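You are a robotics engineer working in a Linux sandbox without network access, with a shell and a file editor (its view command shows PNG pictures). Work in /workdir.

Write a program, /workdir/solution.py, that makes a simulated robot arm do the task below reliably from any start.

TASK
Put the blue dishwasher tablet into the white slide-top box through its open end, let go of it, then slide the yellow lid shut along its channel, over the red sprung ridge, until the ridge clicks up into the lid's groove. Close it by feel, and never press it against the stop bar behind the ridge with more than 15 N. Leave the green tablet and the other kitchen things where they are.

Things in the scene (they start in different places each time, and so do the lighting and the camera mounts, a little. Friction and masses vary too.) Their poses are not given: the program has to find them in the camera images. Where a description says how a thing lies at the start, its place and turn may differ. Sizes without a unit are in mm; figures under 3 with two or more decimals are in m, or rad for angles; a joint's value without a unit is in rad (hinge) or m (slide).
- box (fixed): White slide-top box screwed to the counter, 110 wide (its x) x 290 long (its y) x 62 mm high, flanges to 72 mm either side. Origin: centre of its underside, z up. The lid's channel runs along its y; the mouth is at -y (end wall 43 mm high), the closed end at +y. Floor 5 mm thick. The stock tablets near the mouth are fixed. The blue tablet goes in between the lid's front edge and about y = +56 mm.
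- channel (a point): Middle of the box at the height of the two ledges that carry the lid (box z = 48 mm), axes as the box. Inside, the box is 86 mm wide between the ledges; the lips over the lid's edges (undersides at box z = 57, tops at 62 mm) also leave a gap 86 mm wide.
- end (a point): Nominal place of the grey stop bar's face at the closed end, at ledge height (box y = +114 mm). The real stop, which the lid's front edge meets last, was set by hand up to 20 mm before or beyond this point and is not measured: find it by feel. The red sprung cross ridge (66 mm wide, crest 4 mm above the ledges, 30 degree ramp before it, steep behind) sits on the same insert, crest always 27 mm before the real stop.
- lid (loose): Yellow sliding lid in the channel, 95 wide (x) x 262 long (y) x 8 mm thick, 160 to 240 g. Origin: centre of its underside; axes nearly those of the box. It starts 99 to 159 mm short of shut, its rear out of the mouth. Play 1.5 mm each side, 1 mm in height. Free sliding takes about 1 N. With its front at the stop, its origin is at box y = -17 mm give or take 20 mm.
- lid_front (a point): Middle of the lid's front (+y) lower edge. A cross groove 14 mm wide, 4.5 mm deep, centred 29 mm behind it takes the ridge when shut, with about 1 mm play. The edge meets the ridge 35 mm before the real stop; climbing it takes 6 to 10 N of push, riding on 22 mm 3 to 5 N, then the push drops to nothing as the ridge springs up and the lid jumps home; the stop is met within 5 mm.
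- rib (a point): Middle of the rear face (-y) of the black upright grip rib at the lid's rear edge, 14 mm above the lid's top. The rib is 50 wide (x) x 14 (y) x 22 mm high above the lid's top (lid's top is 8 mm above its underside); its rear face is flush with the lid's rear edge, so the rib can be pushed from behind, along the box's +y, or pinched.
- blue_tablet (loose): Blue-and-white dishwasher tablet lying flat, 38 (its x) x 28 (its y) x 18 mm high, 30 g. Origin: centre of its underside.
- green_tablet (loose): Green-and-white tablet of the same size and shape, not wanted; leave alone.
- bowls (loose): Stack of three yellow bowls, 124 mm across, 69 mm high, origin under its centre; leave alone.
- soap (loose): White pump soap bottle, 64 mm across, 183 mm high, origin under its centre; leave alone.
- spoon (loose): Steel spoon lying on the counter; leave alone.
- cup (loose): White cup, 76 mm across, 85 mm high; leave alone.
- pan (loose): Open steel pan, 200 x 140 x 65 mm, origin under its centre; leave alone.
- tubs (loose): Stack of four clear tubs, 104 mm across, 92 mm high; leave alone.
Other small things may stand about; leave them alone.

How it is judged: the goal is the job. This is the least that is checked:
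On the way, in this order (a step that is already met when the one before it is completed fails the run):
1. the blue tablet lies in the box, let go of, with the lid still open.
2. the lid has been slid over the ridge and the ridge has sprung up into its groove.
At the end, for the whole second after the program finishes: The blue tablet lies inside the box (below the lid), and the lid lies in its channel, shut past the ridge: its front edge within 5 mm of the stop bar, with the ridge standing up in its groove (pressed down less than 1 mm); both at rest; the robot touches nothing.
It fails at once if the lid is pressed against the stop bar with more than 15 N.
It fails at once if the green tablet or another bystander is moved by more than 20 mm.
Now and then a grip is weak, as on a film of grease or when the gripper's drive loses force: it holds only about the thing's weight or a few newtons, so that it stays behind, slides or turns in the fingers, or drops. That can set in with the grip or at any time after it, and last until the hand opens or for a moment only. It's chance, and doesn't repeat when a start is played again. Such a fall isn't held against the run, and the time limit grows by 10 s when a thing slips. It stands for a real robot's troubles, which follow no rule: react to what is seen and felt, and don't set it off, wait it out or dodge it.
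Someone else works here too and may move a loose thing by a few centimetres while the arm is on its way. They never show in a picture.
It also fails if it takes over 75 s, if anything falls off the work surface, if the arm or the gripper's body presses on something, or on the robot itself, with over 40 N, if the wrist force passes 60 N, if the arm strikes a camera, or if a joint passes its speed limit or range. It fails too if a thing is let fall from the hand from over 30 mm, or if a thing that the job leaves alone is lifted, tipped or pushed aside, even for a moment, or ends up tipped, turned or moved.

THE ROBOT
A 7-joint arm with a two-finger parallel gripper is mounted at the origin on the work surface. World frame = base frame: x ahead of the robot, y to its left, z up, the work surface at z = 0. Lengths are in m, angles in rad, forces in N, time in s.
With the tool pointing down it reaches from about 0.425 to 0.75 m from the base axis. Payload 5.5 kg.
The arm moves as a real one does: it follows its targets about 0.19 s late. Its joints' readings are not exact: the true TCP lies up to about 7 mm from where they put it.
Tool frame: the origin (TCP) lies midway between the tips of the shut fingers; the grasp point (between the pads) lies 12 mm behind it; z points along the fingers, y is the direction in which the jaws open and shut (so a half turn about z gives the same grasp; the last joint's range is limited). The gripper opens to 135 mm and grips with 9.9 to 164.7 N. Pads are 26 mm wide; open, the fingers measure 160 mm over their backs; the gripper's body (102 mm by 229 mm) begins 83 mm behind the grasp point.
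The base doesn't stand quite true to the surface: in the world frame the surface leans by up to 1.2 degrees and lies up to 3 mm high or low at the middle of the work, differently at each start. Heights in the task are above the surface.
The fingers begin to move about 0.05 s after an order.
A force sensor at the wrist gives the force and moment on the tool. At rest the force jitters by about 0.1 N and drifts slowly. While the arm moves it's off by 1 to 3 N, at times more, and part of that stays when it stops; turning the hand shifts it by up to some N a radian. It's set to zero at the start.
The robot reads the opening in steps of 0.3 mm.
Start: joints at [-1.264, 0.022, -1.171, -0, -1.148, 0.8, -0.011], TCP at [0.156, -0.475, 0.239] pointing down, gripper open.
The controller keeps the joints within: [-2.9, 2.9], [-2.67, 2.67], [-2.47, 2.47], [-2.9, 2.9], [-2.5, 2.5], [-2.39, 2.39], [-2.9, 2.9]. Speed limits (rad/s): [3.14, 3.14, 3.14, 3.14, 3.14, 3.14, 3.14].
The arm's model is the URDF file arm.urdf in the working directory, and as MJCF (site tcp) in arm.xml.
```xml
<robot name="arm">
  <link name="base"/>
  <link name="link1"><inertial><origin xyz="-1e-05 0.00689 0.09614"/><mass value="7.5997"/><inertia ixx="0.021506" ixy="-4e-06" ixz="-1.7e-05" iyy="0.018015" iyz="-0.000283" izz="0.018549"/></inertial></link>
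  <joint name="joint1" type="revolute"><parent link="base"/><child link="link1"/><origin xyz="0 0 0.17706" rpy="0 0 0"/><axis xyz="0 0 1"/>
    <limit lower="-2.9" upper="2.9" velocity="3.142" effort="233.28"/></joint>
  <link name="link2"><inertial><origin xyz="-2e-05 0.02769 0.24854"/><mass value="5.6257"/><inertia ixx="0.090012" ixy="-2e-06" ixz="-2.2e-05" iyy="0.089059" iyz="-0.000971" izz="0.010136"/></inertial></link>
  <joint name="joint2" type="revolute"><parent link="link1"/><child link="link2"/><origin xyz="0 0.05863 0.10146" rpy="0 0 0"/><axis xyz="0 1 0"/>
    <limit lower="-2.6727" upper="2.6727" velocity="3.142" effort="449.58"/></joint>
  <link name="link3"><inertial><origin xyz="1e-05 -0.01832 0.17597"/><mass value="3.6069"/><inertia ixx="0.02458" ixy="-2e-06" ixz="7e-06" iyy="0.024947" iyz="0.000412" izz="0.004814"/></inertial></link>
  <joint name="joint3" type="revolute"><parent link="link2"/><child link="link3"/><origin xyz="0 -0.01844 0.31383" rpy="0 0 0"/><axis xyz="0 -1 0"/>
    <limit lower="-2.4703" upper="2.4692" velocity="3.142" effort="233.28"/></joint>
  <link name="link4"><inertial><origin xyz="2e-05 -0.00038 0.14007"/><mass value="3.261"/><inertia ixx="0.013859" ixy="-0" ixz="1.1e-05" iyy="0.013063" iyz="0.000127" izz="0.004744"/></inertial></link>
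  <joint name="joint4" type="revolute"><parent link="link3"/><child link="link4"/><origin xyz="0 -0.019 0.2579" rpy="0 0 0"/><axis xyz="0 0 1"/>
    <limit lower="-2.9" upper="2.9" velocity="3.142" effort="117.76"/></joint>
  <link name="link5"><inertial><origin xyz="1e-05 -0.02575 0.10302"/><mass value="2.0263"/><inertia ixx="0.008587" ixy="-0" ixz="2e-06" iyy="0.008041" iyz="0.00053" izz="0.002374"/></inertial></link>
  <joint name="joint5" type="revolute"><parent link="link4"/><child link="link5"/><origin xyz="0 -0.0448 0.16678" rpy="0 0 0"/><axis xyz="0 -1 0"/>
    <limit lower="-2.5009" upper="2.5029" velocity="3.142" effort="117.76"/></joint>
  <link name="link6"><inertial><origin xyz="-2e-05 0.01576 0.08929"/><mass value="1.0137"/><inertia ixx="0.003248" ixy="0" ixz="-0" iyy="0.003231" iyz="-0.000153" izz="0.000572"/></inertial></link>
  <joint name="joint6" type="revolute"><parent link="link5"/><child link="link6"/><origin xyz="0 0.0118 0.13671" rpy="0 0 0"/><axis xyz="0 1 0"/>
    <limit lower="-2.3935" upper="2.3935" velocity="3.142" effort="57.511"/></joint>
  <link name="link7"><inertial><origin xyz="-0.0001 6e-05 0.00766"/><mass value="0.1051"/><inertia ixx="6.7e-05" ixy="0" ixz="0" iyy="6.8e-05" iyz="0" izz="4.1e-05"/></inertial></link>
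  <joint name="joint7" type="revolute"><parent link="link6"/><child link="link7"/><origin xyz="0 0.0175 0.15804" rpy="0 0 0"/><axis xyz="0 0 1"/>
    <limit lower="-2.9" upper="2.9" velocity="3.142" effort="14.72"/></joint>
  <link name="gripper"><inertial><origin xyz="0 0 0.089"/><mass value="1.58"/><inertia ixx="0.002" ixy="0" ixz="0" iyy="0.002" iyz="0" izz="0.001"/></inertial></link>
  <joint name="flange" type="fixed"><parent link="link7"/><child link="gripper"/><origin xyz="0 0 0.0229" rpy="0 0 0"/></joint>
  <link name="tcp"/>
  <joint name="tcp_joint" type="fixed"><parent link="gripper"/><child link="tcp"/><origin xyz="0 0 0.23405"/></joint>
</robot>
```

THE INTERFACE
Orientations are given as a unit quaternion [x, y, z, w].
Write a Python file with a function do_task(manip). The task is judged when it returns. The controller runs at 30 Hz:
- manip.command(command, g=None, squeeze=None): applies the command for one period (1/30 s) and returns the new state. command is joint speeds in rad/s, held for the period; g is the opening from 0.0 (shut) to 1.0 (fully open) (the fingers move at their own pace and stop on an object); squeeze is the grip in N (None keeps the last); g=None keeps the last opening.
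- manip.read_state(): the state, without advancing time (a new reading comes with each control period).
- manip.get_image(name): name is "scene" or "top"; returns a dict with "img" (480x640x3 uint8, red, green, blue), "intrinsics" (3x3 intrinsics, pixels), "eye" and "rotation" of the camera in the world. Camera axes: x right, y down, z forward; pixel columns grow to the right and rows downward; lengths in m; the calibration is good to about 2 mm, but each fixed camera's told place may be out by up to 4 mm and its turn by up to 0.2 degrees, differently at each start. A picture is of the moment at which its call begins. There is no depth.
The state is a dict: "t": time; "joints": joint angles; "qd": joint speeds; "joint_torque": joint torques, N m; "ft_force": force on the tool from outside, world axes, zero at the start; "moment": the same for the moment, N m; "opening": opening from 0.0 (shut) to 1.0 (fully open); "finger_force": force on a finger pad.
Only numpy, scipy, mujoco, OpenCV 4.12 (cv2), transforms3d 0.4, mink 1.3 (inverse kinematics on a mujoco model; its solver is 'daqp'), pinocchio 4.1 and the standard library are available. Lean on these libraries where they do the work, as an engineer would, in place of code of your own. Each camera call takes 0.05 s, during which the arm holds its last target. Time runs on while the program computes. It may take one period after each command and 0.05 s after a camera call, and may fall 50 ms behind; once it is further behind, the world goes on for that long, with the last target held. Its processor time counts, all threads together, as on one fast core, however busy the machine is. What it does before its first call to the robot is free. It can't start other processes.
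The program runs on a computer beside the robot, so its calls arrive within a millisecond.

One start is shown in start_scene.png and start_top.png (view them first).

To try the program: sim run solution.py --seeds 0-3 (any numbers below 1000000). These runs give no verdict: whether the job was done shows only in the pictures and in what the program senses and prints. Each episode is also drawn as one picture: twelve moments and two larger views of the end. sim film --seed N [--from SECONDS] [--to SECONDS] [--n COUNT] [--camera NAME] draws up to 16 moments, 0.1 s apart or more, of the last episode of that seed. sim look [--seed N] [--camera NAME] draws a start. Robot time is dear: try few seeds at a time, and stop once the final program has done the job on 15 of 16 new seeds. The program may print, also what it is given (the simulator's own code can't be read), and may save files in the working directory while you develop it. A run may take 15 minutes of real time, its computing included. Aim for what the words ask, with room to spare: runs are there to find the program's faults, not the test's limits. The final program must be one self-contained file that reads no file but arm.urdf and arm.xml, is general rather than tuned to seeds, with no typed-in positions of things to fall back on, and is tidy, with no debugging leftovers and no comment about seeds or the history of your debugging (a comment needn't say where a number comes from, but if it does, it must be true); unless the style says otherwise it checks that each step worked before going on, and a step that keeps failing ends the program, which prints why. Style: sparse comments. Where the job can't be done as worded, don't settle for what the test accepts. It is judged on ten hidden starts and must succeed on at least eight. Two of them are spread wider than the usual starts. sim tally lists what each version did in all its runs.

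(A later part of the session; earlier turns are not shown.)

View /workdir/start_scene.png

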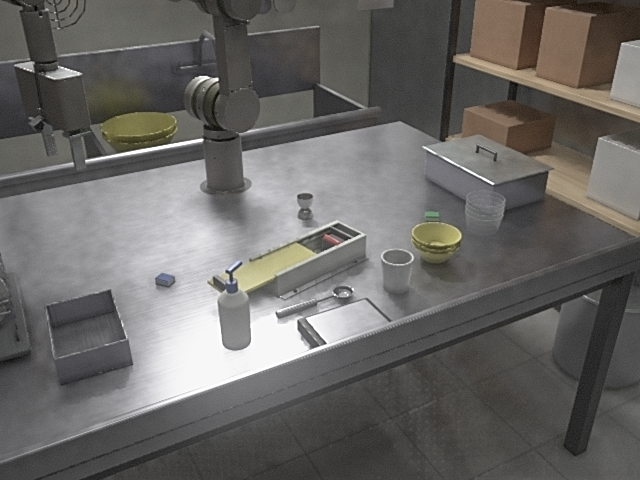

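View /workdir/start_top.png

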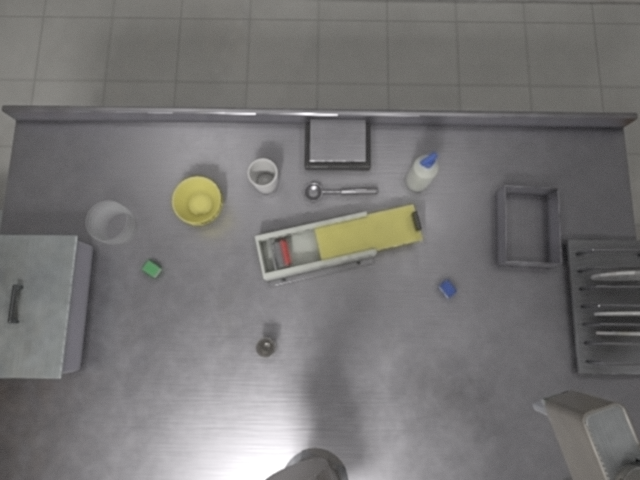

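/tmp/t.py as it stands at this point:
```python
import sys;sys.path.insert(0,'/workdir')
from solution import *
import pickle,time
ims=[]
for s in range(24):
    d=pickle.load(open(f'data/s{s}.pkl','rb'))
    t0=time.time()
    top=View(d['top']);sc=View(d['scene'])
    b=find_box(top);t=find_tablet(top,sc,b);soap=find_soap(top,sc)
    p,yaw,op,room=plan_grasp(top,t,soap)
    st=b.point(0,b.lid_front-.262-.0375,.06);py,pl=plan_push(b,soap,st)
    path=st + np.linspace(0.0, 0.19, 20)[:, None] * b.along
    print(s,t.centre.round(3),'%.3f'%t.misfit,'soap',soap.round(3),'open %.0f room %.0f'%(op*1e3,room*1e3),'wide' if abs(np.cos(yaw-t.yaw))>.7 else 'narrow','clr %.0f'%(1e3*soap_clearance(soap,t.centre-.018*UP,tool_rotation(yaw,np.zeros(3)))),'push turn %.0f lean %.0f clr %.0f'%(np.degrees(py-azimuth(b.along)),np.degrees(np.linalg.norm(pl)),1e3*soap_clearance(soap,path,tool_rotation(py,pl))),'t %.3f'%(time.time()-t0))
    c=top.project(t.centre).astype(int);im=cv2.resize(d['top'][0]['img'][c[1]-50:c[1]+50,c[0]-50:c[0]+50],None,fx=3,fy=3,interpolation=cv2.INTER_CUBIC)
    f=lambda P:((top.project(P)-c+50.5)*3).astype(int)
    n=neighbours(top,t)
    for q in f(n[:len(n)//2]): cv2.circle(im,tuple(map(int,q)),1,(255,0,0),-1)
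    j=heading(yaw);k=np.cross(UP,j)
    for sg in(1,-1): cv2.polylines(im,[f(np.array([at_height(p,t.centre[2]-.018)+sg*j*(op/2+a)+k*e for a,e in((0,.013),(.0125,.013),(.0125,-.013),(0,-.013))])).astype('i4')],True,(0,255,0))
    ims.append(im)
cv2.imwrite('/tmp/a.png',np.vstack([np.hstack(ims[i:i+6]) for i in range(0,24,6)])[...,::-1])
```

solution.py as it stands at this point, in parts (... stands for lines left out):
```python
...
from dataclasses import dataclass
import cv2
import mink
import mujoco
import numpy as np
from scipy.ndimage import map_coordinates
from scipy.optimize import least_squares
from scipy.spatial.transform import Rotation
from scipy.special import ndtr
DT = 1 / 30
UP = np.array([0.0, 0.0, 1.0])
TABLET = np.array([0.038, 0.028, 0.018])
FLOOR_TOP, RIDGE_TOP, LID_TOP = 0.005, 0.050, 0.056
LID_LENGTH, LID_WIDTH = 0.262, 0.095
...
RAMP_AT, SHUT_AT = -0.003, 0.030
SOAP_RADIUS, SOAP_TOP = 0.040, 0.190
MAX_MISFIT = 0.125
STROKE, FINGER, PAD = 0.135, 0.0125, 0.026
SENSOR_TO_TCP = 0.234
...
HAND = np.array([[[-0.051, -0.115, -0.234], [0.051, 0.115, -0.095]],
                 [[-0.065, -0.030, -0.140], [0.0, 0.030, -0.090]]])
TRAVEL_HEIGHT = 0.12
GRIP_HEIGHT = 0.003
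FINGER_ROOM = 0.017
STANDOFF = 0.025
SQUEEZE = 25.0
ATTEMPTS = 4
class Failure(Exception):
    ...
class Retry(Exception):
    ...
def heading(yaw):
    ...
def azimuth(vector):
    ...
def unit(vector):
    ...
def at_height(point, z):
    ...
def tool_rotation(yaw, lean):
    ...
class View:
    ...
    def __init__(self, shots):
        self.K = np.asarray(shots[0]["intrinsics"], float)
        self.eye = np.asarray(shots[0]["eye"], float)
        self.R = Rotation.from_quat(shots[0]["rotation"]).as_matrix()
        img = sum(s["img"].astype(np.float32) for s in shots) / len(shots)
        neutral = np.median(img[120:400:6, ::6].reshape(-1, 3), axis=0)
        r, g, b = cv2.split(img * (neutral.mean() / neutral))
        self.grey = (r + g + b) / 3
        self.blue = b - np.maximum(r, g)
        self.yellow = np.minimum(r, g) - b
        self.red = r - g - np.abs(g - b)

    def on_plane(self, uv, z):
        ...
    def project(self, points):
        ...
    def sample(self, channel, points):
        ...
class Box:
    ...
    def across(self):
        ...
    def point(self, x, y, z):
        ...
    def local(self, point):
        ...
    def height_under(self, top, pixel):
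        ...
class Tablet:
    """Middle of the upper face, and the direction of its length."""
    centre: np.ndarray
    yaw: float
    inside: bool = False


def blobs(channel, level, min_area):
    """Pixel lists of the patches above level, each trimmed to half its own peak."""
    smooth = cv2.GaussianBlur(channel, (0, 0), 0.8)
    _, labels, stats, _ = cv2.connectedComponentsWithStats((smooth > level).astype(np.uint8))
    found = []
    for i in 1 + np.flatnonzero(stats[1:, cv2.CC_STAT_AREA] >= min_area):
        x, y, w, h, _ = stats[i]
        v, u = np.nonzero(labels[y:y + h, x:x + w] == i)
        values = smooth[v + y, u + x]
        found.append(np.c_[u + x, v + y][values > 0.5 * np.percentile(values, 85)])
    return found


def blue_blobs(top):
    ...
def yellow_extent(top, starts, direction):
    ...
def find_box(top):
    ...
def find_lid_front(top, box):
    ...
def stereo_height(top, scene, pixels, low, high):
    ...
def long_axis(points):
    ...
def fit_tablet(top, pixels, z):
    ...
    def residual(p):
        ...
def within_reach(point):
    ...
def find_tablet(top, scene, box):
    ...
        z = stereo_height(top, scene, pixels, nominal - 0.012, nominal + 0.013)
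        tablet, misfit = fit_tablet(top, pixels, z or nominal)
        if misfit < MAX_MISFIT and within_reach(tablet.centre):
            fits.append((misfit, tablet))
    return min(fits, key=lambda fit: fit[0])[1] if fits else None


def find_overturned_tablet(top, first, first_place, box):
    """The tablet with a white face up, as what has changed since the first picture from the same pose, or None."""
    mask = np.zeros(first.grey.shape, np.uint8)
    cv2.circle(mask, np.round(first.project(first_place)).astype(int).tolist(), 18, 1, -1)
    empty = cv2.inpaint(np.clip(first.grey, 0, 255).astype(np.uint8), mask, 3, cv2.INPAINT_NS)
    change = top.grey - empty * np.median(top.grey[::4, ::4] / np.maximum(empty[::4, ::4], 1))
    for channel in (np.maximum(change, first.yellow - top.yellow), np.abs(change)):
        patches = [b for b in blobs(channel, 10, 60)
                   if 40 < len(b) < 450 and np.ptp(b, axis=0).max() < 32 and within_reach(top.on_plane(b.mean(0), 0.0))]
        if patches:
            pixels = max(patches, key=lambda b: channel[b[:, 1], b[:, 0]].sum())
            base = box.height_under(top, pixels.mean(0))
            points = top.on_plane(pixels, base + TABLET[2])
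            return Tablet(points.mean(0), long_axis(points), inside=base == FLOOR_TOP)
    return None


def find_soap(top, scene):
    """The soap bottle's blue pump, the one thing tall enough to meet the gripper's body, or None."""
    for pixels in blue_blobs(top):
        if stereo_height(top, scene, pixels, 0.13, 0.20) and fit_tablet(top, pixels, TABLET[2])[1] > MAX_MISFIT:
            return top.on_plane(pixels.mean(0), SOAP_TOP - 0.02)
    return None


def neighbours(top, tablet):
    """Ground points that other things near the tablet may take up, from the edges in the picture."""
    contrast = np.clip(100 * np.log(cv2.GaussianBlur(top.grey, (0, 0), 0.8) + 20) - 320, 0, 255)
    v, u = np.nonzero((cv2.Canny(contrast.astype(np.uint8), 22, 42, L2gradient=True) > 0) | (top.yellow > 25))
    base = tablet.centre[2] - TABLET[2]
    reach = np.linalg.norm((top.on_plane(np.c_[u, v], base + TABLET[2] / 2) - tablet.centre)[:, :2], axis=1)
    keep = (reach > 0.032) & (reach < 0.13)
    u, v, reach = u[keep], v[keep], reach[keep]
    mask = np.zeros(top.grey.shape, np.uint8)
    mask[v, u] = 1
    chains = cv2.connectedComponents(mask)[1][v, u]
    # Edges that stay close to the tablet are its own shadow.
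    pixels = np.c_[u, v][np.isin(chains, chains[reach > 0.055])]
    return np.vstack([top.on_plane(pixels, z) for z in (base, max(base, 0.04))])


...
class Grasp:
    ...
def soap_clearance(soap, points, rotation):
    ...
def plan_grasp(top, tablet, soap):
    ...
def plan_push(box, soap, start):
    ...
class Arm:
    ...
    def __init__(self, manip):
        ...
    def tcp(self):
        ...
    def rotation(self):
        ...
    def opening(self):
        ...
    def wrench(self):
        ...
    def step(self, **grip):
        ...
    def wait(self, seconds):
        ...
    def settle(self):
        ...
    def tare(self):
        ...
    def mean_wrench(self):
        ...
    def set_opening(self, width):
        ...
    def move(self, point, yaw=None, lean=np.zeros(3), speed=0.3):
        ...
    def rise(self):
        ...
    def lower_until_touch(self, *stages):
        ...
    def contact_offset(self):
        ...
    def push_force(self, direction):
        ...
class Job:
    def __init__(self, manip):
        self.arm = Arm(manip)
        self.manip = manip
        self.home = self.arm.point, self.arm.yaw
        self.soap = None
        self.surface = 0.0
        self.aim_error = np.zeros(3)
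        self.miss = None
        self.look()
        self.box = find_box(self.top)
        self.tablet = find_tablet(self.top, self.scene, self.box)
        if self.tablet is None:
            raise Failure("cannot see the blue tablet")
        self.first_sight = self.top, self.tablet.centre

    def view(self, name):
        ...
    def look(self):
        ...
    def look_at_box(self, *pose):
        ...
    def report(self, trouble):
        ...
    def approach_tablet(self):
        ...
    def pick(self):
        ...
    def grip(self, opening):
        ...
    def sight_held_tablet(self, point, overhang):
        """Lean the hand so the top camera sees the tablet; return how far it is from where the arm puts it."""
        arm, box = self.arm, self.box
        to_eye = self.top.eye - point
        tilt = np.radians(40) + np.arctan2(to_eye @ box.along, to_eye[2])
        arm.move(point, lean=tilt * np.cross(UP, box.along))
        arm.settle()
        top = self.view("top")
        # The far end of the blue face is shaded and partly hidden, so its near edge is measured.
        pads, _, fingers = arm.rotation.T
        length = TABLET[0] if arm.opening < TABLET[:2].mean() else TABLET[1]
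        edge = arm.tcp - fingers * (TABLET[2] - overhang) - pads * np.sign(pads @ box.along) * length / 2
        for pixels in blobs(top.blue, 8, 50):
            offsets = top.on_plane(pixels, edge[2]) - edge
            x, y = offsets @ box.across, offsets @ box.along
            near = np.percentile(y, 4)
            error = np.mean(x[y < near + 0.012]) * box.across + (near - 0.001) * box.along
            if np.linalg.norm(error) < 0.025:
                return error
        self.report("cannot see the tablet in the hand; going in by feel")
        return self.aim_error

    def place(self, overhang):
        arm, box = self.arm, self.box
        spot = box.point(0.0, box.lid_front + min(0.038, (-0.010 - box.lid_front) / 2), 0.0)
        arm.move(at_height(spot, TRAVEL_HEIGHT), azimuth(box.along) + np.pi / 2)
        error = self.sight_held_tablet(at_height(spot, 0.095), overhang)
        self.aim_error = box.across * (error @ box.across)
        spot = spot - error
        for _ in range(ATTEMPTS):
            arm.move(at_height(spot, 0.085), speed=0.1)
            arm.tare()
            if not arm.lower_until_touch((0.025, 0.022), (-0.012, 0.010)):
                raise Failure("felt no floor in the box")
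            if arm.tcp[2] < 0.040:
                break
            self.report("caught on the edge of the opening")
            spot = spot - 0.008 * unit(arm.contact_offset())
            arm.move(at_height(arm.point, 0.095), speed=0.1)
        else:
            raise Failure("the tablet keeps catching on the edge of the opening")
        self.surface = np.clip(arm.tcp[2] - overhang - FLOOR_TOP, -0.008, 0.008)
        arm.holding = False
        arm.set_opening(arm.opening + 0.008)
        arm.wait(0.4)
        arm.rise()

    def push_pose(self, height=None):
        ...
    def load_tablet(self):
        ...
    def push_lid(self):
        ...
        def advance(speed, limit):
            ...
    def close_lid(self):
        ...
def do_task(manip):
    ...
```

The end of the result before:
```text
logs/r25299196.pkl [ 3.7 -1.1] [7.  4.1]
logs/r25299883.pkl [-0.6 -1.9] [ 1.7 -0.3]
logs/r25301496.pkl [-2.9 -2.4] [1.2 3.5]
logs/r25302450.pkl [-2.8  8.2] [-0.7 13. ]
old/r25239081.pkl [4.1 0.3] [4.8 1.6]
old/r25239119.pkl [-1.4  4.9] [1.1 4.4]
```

```bash
cd /workdir; python - <<'E'
s=open('solution.py').read()
a='''            x, y = offsets @ box.across, offsets @ box.along
            near = np.percentile(y, 4)
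            error = np.mean(x[y < near + 0.012]) * box.across + (near - 0.001) * box.along
'''
assert a in s
s=s.replace(a,'''            error = np.mean(offsets @ box.across) * box.across + np.percentile(offsets @ box.along, 4) * box.along
''')
open('solution.py','w').write(s)
E
cat > inject.py <<'E'

_step2=Arm.step;_st=dict(n=0,k=0)
def step2(self,**k):
    if _TAG[0]==WHEN and _st['k']==0:
        _st['n']+=1
        if _st['n']==TICK: _st['k']=1;print('  inject drop at',self.state['t'],self.tcp.round(3));k=dict(g=.34)
    elif 0<_st['k']<8:
        _st['k']+=1
        if _st['k']==8: k=dict(g=0.)
    _step2(self,**k)
Arm.step=step2
E
mv logs/* old; (cat solution.py devtail.py; echo "WHEN='place';TICK=32"; cat inject.py) > devA.py;  (cat solution.py devtail.py; echo "WHEN='sight_held_tablet';TICK=44"; cat inject.py) > devB.py; sim run devA.py --seeds 3,13; sim run devB.py --seeds 6
```

```text
seed 3: ran (34.77 s)
  peaks (forces smoothed over 0.04 s; joint_speed as a share of its limit): {'wrist_N': 11.78, 'joint_speed': 0.64}; upsets: ['blue_tablet was moved 25 mm at 1.6 s']
  printed:
      2.6 approach_tablet -> (array([ 552.8, -307.2,   12. ]), 75, np.float64(62.0), 'seen', array([ 552.8, -307.2,   12. ]))
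      7.4 lower_until_touch -> (True, array([ 553.4, -307.5,   -2.9]))
      9.4 grip -> (np.float64(28.0), 25.00017447397113)
      10.5 pick -> 4.7
      inject drop at 11.5 [ 0.577 -0.012  0.124]
    12.0 s: the tablet slipped out of the fingers
      14.7 look_at_box -> (np.float64(-90.0), 'aim', np.float64(-52.0), [array([-10.2, -41.8])])
      18.8 lower_until_touch -> (False, array([ 598.2, -232.5,   65. ]))
      33.3 look_at_box -> (np.float64(29.5), 'aim', np.float64(9.7), [])
      33.3 close_lid -> 29.5
    The tablet is in the box and the lid is shut.
    logs/r25498556.pkl end 33.3
seed 13: ran (68.0 s)
  peaks (forces smoothed over 0.04 s; joint_speed as a share of its limit): {'wrist_N': 14.39, 'joint_speed': 0.63}; upsets: ['blue_tablet was moved 32 mm at 2.6 s']
  printed:
      3.9 approach_tablet -> (array([504. , 336.7,  18. ]), 180, np.float64(62.0), 'seen', array([504. , 336.7,  18. ]))
      8.5 lower_until_touch -> (True, array([504.5, 337.1,   4.5]))
      10.5 grip -> (np.float64(28.0), 25.00028170645237)
    11.0 s: the tablet slipped out of the fingers
      14.7 look_at_box -> (np.float64(-91.5), 'aim', np.float64(-53.5), [])
      18.3 approach_tablet -> (array([503. , 343.4,  18. ]), 179, np.float64(62.0), 'seen', array([503.3, 343.6,  18. ]))
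      22.8 lower_until_touch -> (True, array([503.4, 344. ,   4.5]))
      24.8 grip -> (np.float64(28.0), 25.000144690275192)
      25.8 pick -> 4.4
      inject drop at 26.8667 [0.568 0.229 0.126]
    27.4 s: the tablet slipped out of the fingers
      30.2 look_at_box -> (np.float64(-91.5), 'aim', np.float64(-53.5), [])
      33.3 approach_tablet -> (array([474.3, 183.8,  18. ]), 36, np.float64(62.0), 'seen', None)
      37.9 lower_until_touch -> (True, array([474.7, 184.4,   3.9]))
      40.0 grip -> (np.float64(17.8), 24.995927810668945)
      41.0 pick -> 3.7
    43.2 s: cannot see the tablet in the hand; going in by feel
      43.2 sight_held_tablet -> [0. 0.]
      49.0 lower_until_touch -> (True, array([634.2, 116.7,  14. ]))
      50.4 place -> 5.3
      52.0 look_at_box -> (np.float64(-91.5), 'aim', np.float64(-53.5), [])
    52.0 s: the blue face is not to be seen in the box
      54.2 look_at_box -> (np.float64(-91.5), 'aim', np.float64(-53.5), [])
      55.6 approach_tablet -> (array([ 195.7, -556.5,   18. ]), 143, np.float64(57.0), 'seen', None)
      61.9 lower_until_touch -> (True, array([ 197.4, -555.1,    3.4]))
      64.1 grip -> (np.float64(0.3), 0.0)
    64.4 s: the fingers closed to 0 mm, not on the tablet
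      66.5 look_at_box -> (np.float64(-91.5), 'aim', np.float64(-53.5), [])
    Stopped: could not get the tablet into the box.
    logs/r25528355.pkl end 66.5
seed 3 drawn, picture: /workdir/pics/film_35_3.png
seed 13 drawn, picture: /workdir/pics/film_35_13.png
2 run
seed 6: ran (39.2 s)
  peaks (forces smoothed over 0.04 s; joint_speed as a share of its limit): {'wrist_N': 13.3, 'joint_speed': 0.62}
  printed:
      1.9 approach_tablet -> (array([ 482.8, -307.4,   18. ]), 95, np.float64(62.0), 'seen', array([ 482.8, -307.4,   18. ]))
      6.4 lower_until_touch -> (True, array([ 483.4, -307.7,    4.9]))
      8.5 grip -> (np.float64(28.0), 24.999594769828946)
      9.6 pick -> 3.8
      12.8 sight_held_tablet -> [-3.   3.9]
      18.3 lower_until_touch -> (True, array([502.1, 162.6,  15.4]))
      19.7 place -> 6.6
      21.2 look_at_box -> (np.float64(-77.5), 'aim', np.float64(-43.8), [array([  1.6, -42. ])])
      23.8 lower_until_touch -> (False, array([ 476.3, -166.4,   70.8]))
      37.7 look_at_box -> (np.float64(30.5), 'aim', np.float64(10.2), [])
      37.7 close_lid -> 30.5
    The tablet is in the box and the lid is shut.
    logs/r25560206.pkl end 37.7
seed 6 drawn, picture: /workdir/pics/film_36_6.png
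1 run
```

```bash
cd /workdir; python - <<'E'
from solution import *
import pickle
D=pickle.load(open('logs/r25528355.pkl','rb'))
T=[(t,s) for t,n,tag,s in D['im'] if n=='top'];print([t for t,_ in T])
first=View(T[0][1]);rows=[]
for tt in (30.2,54.2):
    t,s=min(T,key=lambda x:abs(x[0]-tt));v=View(s)
    d=v.grey-first.grey
    rows.append(np.hstack([s[0]['img'],np.dstack([np.clip(128+4*d,0,255)]*3).astype('u1')]))
cv2.imwrite('/tmp/a.png',cv2.resize(np.vstack(rows)[...,::-1],None,fx=1.5,fy=1.5))
E
```

View /tmp/a.png

```text
[0.2, 3.8667, 14.7, 18.3, 30.1667, 33.3, 43.2333, 51.9667, 54.1667, 55.5667, 66.5]
```

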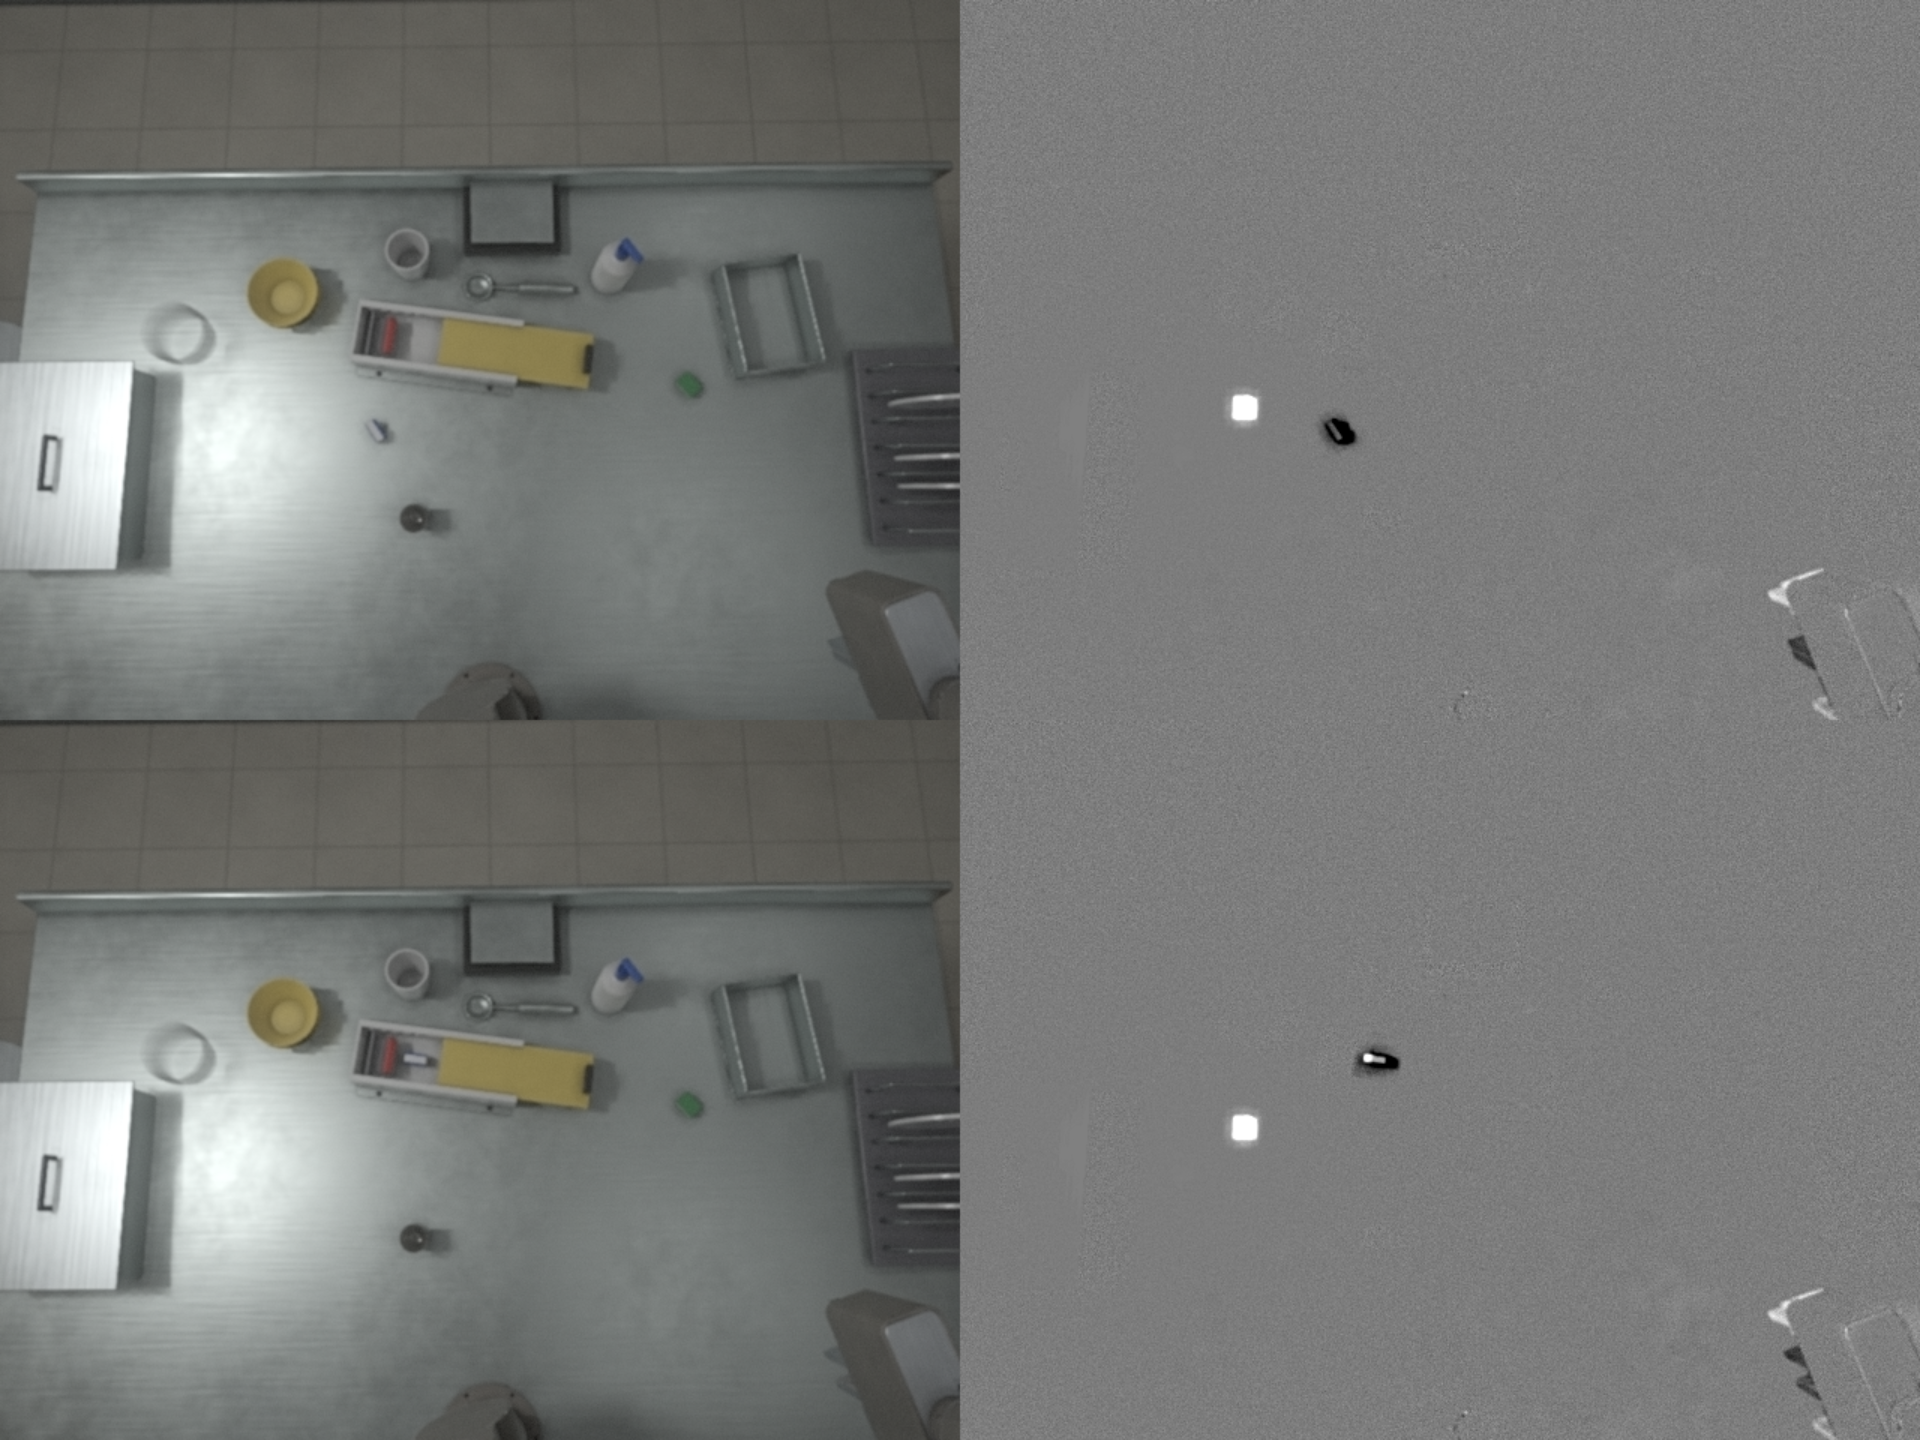

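```bash
cd /workdir; python - <<'E'
s=open('solution.py').read()
def rep(a,b,n=1):
    global s
    assert s.count(a)==n,(a,s.count(a)); s=s.replace(a,b)
def between(a,b,new):
    global s
    i=s.index(a);j=s.index(b,i); s=s[:i]+new+s[j:]
rep("self.grey = (r + g + b) / 3","self.white = np.minimum(np.minimum(r, g), b)")
between("def find_overturned_tablet","def find_soap",'''def find_overturned_tablet(top, first, first_place, hand, box):
    """The tablet with a white face up, as what has changed since the first picture, or None.

    The hand must be where it was for the first picture.
    """
    mask = np.zeros(first.white.shape, np.uint8)
    cv2.circle(mask, np.round(first.project(first_place)).astype(int).tolist(), 18, 1, -1)
    empty = cv2.inpaint(np.clip(first.white, 0, 255).astype(np.uint8), mask, 3, cv2.INPAINT_NS)
    change = np.abs(top.white - empty * np.median(top.white[::4, ::4] / np.maximum(empty[::4, ::4], 1)))
    patches = [b for b in blobs(change, 9, 60, trim=0.25)
               if np.ptp(b, axis=0).max() < 40 and within_reach(top.on_plane(b.mean(0), 0.0))
               and np.linalg.norm((top.on_plane(b.mean(0), hand[2] + 0.05) - hand)[:2]) > 0.16]
    if not patches:
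        return None
    mask[:] = 0
    patch = max(patches, key=lambda b: change[b[:, 1], b[:, 0]].sum())
    cv2.fillConvexPoly(mask, cv2.convexHull(patch.astype(np.int32)), 1)
    # The patch takes in the shadow; the upper face is its lightest part.
    inner = cv2.erode(mask, np.ones((3, 3), np.uint8)) > 0
    level = np.percentile(top.white[mask > 0], [15, 95]).mean()
    pixels = max(blobs(np.where(inner, top.white - level, -5), 0, 20, trim=0.0), key=len, default=patch)
    base = box.height_under(top, pixels.mean(0))
    points = top.on_plane(pixels, base + TABLET[2])
    return Tablet(points.mean(0), long_axis(points), inside=base == FLOOR_TOP)


''')
rep('''def blobs(channel, level, min_area):
    """Pixel lists of the patches above level, each trimmed to half its own peak."""''','''def blobs(channel, level, min_area, trim=0.5):
    """Pixel lists of the patches above level, each trimmed at a share of its own peak."""''')
rep("values > 0.5 * np.percentile","values > trim * np.percentile")
rep("cv2.GaussianBlur(top.grey,","cv2.GaussianBlur(top.white,")
rep("np.nonzero((cv2.Canny(contrast.astype(np.uint8), 22, 42, L2gradient=True) > 0) | (top.yellow > 25))","np.nonzero(cv2.Canny(contrast.astype(np.uint8), 22, 42, L2gradient=True))")
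rep("top.grey.shape","top.white.shape")
rep("self.first_sight = self.top, self.tablet.centre","self.first_sight = self.top, self.tablet.centre, self.arm.point")
rep("azimuth(box.along) + np.pi / 2)\n        error","azimuth(box.along) + np.pi / 2, speed=0.22)\n        error")
open('solution.py','w').write(s)
E
grep -n grey solution.py; python - <<'E'
from solution import *
import pickle,time
D=pickle.load(open('logs/r25528355.pkl','rb'))
T=[(t,s) for t,n,tag,s in D['im'] if n=='top'];S=[(t,s) for t,n,tag,s in D['im'] if n=='scene']
first=View(T[0][1]);box=find_box(first);tb=find_tablet(first,View(S[0][1]),box)
for tt in (.2,14.7,30.2,54.2,66.5):
    t,s=min(T,key=lambda x:abs(x[0]-tt));t0=time.time()
    r=find_overturned_tablet(View(s),first,tb.centre,np.array([.156,-.475,.239]),box);print(tt,r,r and box.local(r.centre),time.time()-t0)
E
sed -i 's/p,yaw,op,room=plan_grasp(top,t,soap)/G=plan_grasp(top,t,soap);p,yaw,op,room=G.point,G.yaw,G.opening,G.tight*1e-3/; s/.%.3f.%t.misfit,//' /tmp/t.py; python /tmp/t.py | cut -c1-140
```

View /tmp/a.png

```text
0.2 Tablet(centre=array([0.51674471, 0.38002674, 0.018     ]), yaw=np.float64(-3.134664596492536), inside=False) [-0.15627873  0.1885587   0.018     ] 0.014620065689086914
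14.7 Tablet(centre=array([0.50092628, 0.33893194, 0.018     ]), yaw=np.float64(1.083911113147239), inside=False) [-0.16553718  0.14550888  0.018     ] 0.013143777847290039
30.2 Tablet(centre=array([0.47541747, 0.20160794, 0.018     ]), yaw=np.float64(-2.5345847172528115), inside=False) [-0.16945534  0.00589072  0.018     ] 0.010930299758911133
54.2 Tablet(centre=array([0.63950307, 0.12679632, 0.023     ]), yaw=np.float64(1.4227717546098901), inside=True) [ 0.00424199 -0.04258705  0.023     ] 0.010718584060668945
66.5 Tablet(centre=array([0.63950447, 0.12678977, 0.023     ]), yaw=np.float64(1.4165979872761219), inside=True) [ 0.0042444  -0.04259331  0.023     ] 0.011368989944458008
0 [ 0.539 -0.238  0.028] soap [ 0.715 -0.206  0.17 ] open 62 room 0 narrow clr 68 push turn 0 lean 0 clr 87 t 0.065
1 [ 0.426 -0.491  0.018] soap [ 0.693 -0.238  0.17 ] open 62 room 0 narrow clr 260 push turn 90 lean 0 clr 32 t 0.054
2 [0.447 0.369 0.026] soap [ 0.724 -0.229  0.17 ] open 62 room 0 narrow clr 494 push turn 0 lean 0 clr 70 t 0.062
3 [ 0.565 -0.329  0.012] soap [ 0.769 -0.273  0.17 ] open 60 room 1 narrow clr 46 push turn 0 lean 0 clr 66 t 0.050
4 [0.516 0.393 0.026] soap [ 0.743 -0.195  0.17 ] open 62 room 0 narrow clr 525 push turn 0 lean 0 clr 99 t 0.054
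5 [0.423 0.425 0.026] soap [ 0.752 -0.21   0.17 ] open 62 room 0 narrow clr 599 push turn 0 lean 0 clr 212 t 0.088
6 [ 0.483 -0.307  0.018] soap [ 0.759 -0.228  0.17 ] open 62 room 0 narrow clr 127 push turn 0 lean 0 clr 186 t 0.055
7 [0.5   0.276 0.024] soap [ 0.76 -0.25  0.17] open 62 room 0 narrow clr 461 push turn 0 lean 0 clr 234 t 0.069
8 [ 0.474 -0.341  0.014] soap [ 0.729 -0.251  0.17 ] open 62 room 0 narrow clr 114 push turn 0 lean 0 clr 42 t 0.050
9 [ 0.382 -0.462  0.026] soap [ 0.766 -0.216  0.17 ] open 62 room 0 narrow clr 302 push turn 0 lean 12 clr 28 t 0.057
10 [ 0.403 -0.432  0.016] soap [ 0.743 -0.27   0.17 ] open 62 room 0 narrow clr 222 push turn 0 lean 0 clr 110 t 0.054
11 [ 0.431 -0.271  0.016] soap [ 0.765 -0.227  0.17 ] open 62 room 0 narrow clr 173 push turn 0 lean 0 clr 260 t 0.054
12 [ 0.421 -0.37   0.012] soap [ 0.755 -0.215  0.17 ] open 62 room 0 narrow clr 206 push turn 0 lean 0 clr 214 t 0.071
13 [0.521 0.363 0.018] soap [ 0.749 -0.229  0.17 ] open 62 room 0 narrow clr 470 push turn 0 lean 0 clr 63 t 0.053
14 [ 0.525 -0.443  0.026] soap [ 0.773 -0.222  0.17 ] open 57 room 1 narrow clr 176 push turn 90 lean 0 clr 22 t 0.054
15 [0.433 0.308 0.018] soap [ 0.72  -0.217  0.17 ] open 59 room 1 narrow clr 439 push turn 0 lean 0 clr 175 t 0.092
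16 [0.43  0.397 0.018] soap [ 0.726 -0.261  0.17 ] open 62 room 0 narrow clr 564 push turn 0 lean 0 clr 60 t 0.071
17 [ 0.458 -0.362  0.006] soap [ 0.71  -0.242  0.17 ] open 62 room 0 narrow clr 117 push turn 0 lean 0 clr 31 t 0.057
18 [ 0.557 -0.269  0.014] soap [ 0.723 -0.25   0.17 ] open 62 room 0 narrow clr 55 push turn 0 lean 0 clr 131 t 0.061
19 [0.454 0.336 0.024] soap [ 0.696 -0.23   0.17 ] open 62 room 0 narrow clr 476 push turn 0 lean 0 clr 57 t 0.055
20 [0.609 0.357 0.018] soap [ 0.776 -0.203  0.17 ] open 62 room 0 narrow clr 475 push turn 0 lean 0 clr 200 t 0.052
21 [0.446 0.341 0.022] soap [ 0.731 -0.192  0.17 ] open 62 room 0 narrow clr 449 push turn 0 lean 0 clr 76 t 0.066
22 [ 0.443 -0.478  0.018] soap [ 0.765 -0.224  0.17 ] open 57 room 1 narrow clr 275 push turn 0 lean 0 clr 93 t 0.108
23 [ 0.426 -0.48   0.028] soap [ 0.74  -0.267  0.17 ] open 57 room 1 narrow clr 219 push turn 0 lean 0 clr 97 t 0.074
```

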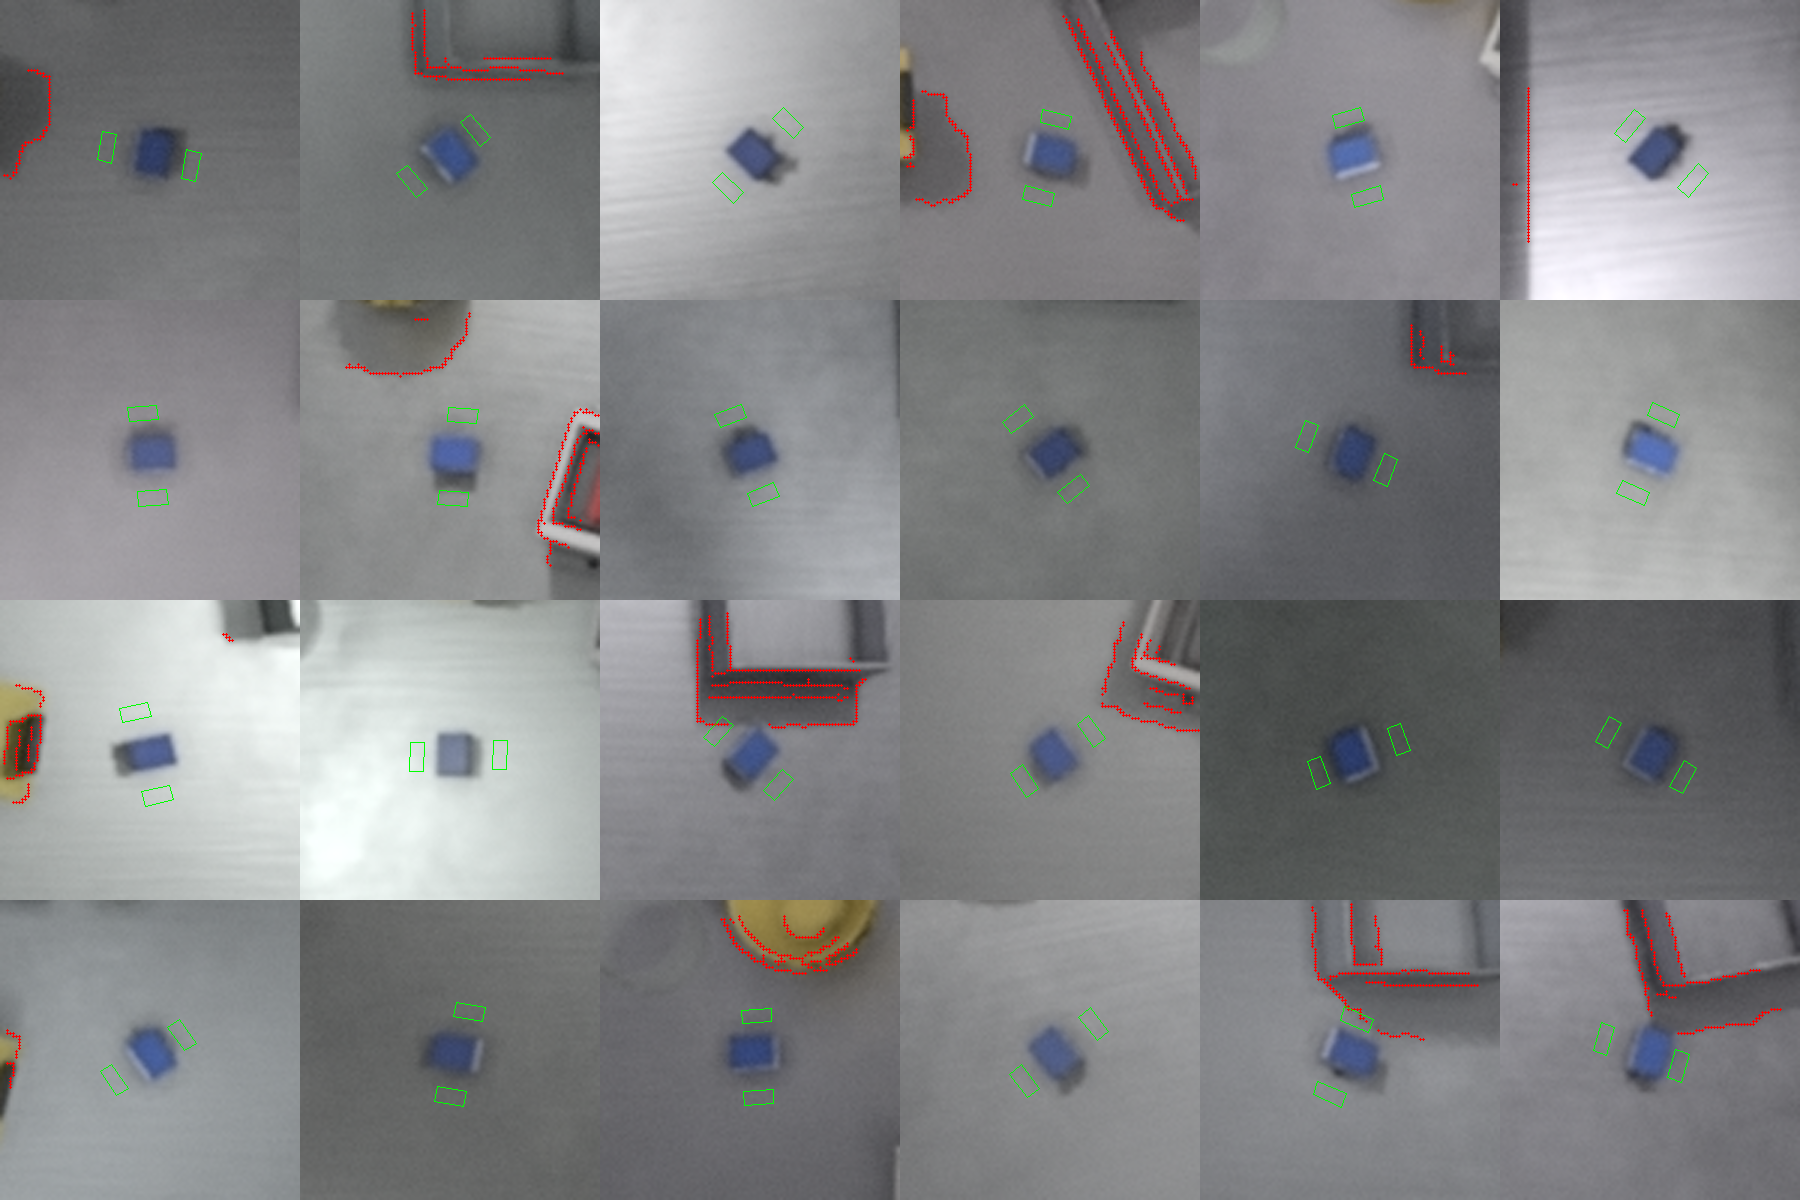

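```bash
cd /workdir; python - <<'E'
from solution import *
import pickle,time
D=pickle.load(open('logs/r25528355.pkl','rb'))
T=[(t,s) for t,n,tag,s in D['im'] if n=='top'];S=[(t,s) for t,n,tag,s in D['im'] if n=='scene']
first=View(T[0][1]);box=find_box(first);tb=find_tablet(first,View(S[0][1]),box);o=[]
for tt in (30.2,54.2):
    t,s=min(T,key=lambda x:abs(x[0]-tt));v=View(s)
    r=find_overturned_tablet(v,first,tb.centre,np.array([.156,-.475,.239]),box)
    u=v.project(r.centre).astype(int);im=cv2.resize(s[0]['img'][u[1]-25:u[1]+25,u[0]-25:u[0]+25],None,fx=10,fy=10,interpolation=cv2.INTER_CUBIC)
    cv2.polylines(im,[((v.project(np.array([r.centre+heading(r.yaw)*a*.019+heading(r.yaw+np.pi/2)*e*.009 for a,e in((1,1),(1,-1),(-1,-1),(-1,1))]))-u+25.5)*10).astype('i4')],True,(0,255,0));o.append(im)
cv2.imwrite('/tmp/a.png',np.hstack(o)[...,::-1])
E
cp logs/r25528355.pkl /tmp/side.pkl; mv logs/* old; (cat solution.py devtail.py; echo "WHEN='place';TICK=36"; cat inject.py) > devA.py;  (cat solution.py devtail.py; echo "WHEN='sight_held_tablet';TICK=36"; cat inject.py) > devB.py; sim run devA.py --seeds 18; sim run devB.py --seeds 6
```

View /tmp/a.png

```text
seed 18: ran (49.38 s, 0.12 s of it while the program computed)
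  peaks (forces smoothed over 0.04 s; joint_speed as a share of its limit): {'wrist_N': 14.1, 'joint_speed': 0.51}; upsets: ['blue_tablet was moved 35 mm at 1.5 s']
  printed:
      2.2 approach_tablet -> (array([ 587.9, -252.7,   14. ]), 33, np.float64(62.0), 'seen', array([ 587.9, -252.7,   14. ]))
      6.8 lower_until_touch -> (True, array([ 588.5, -252.9,    2.9]))
      8.8 grip -> (np.float64(28.0), 24.999945983290672)
      9.8 pick -> 4.7
      inject drop at 10.9667 [ 0.589 -0.019  0.122]
    11.5 s: the tablet slipped out of the fingers
      14.3 look_at_box -> (np.float64(-105.5), 'aim', np.float64(-67.5), [array([  16., -143.])])
      17.3 approach_tablet -> (array([560.8,  81.6,  74. ]), 49, np.float64(52.0), 'seen', None)
      20.0 lower_until_touch -> (True, array([561.6,  81.9,  77.3]))
      22.0 grip -> (np.float64(0.3), 0.0)
    22.3 s: the fingers closed to 0 mm, not on the tablet
      25.4 look_at_box -> (np.float64(-105.5), 'aim', np.float64(-67.5), [array([  16.8, -142.4])])
      28.4 approach_tablet -> (array([572.8,  86.1,  74. ]), 23, np.float64(52.0), 'seen', None)
      31.2 lower_until_touch -> (True, array([573.3,  86.2,  77.5]))
      33.2 grip -> (np.float64(0.3), 0.0)
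    33.5 s: the fingers closed to 0 mm, not on the tablet
      36.6 look_at_box -> (np.float64(-105.5), 'aim', np.float64(-67.5), [array([  17.5, -142.8])])
      39.6 approach_tablet -> (array([560.7,  80.3,  74. ]), 52, np.float64(52.0), 'seen', None)
      42.4 lower_until_touch -> (True, array([561.5,  80.4,  77.3]))
      44.4 grip -> (np.float64(0.3), 0.0)
    44.7 s: the fingers closed to 0 mm, not on the tablet
      47.8 look_at_box -> (np.float64(-105.5), 'aim', np.float64(-67.5), [array([  18.1, -142.2])])
    Stopped: could not get the tablet into the box.
    logs/r25765922.pkl end 47.8
seed 18 drawn, picture: /workdir/pics/film_37_18.png
1 run
seed 6: ran (35.9 s)
  peaks (forces smoothed over 0.04 s; joint_speed as a share of its limit): {'wrist_N': 13.3, 'joint_speed': 0.55}
  printed:
      1.9 approach_tablet -> (array([ 482.8, -307.4,   18. ]), 95, np.float64(62.0), 'seen', array([ 482.8, -307.4,   18. ]))
      6.4 lower_until_touch -> (True, array([ 483.4, -307.7,    4.9]))
      8.5 grip -> (np.float64(28.0), 24.999594769828946)
      9.6 pick -> 3.8
      inject drop at 12.9 [0.499 0.167 0.096]
      13.0 sight_held_tablet -> [ -7.8 -10.4]
    13.5 s: the tablet slipped out of the fingers
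      16.7 look_at_box -> (np.float64(-77.5), 'aim', np.float64(-43.8), [array([  7.1, -51.7])])
      20.6 lower_until_touch -> (False, array([ 481.2, -166.8,   65. ]))
      34.4 look_at_box -> (np.float64(30.5), 'aim', np.float64(10.2), [])
      34.4 close_lid -> 30.5
    The tablet is in the box and the lid is shut.
    logs/r25795178.pkl end 34.4
seed 6 drawn, picture: /workdir/pics/film_38_6.png
1 run
```

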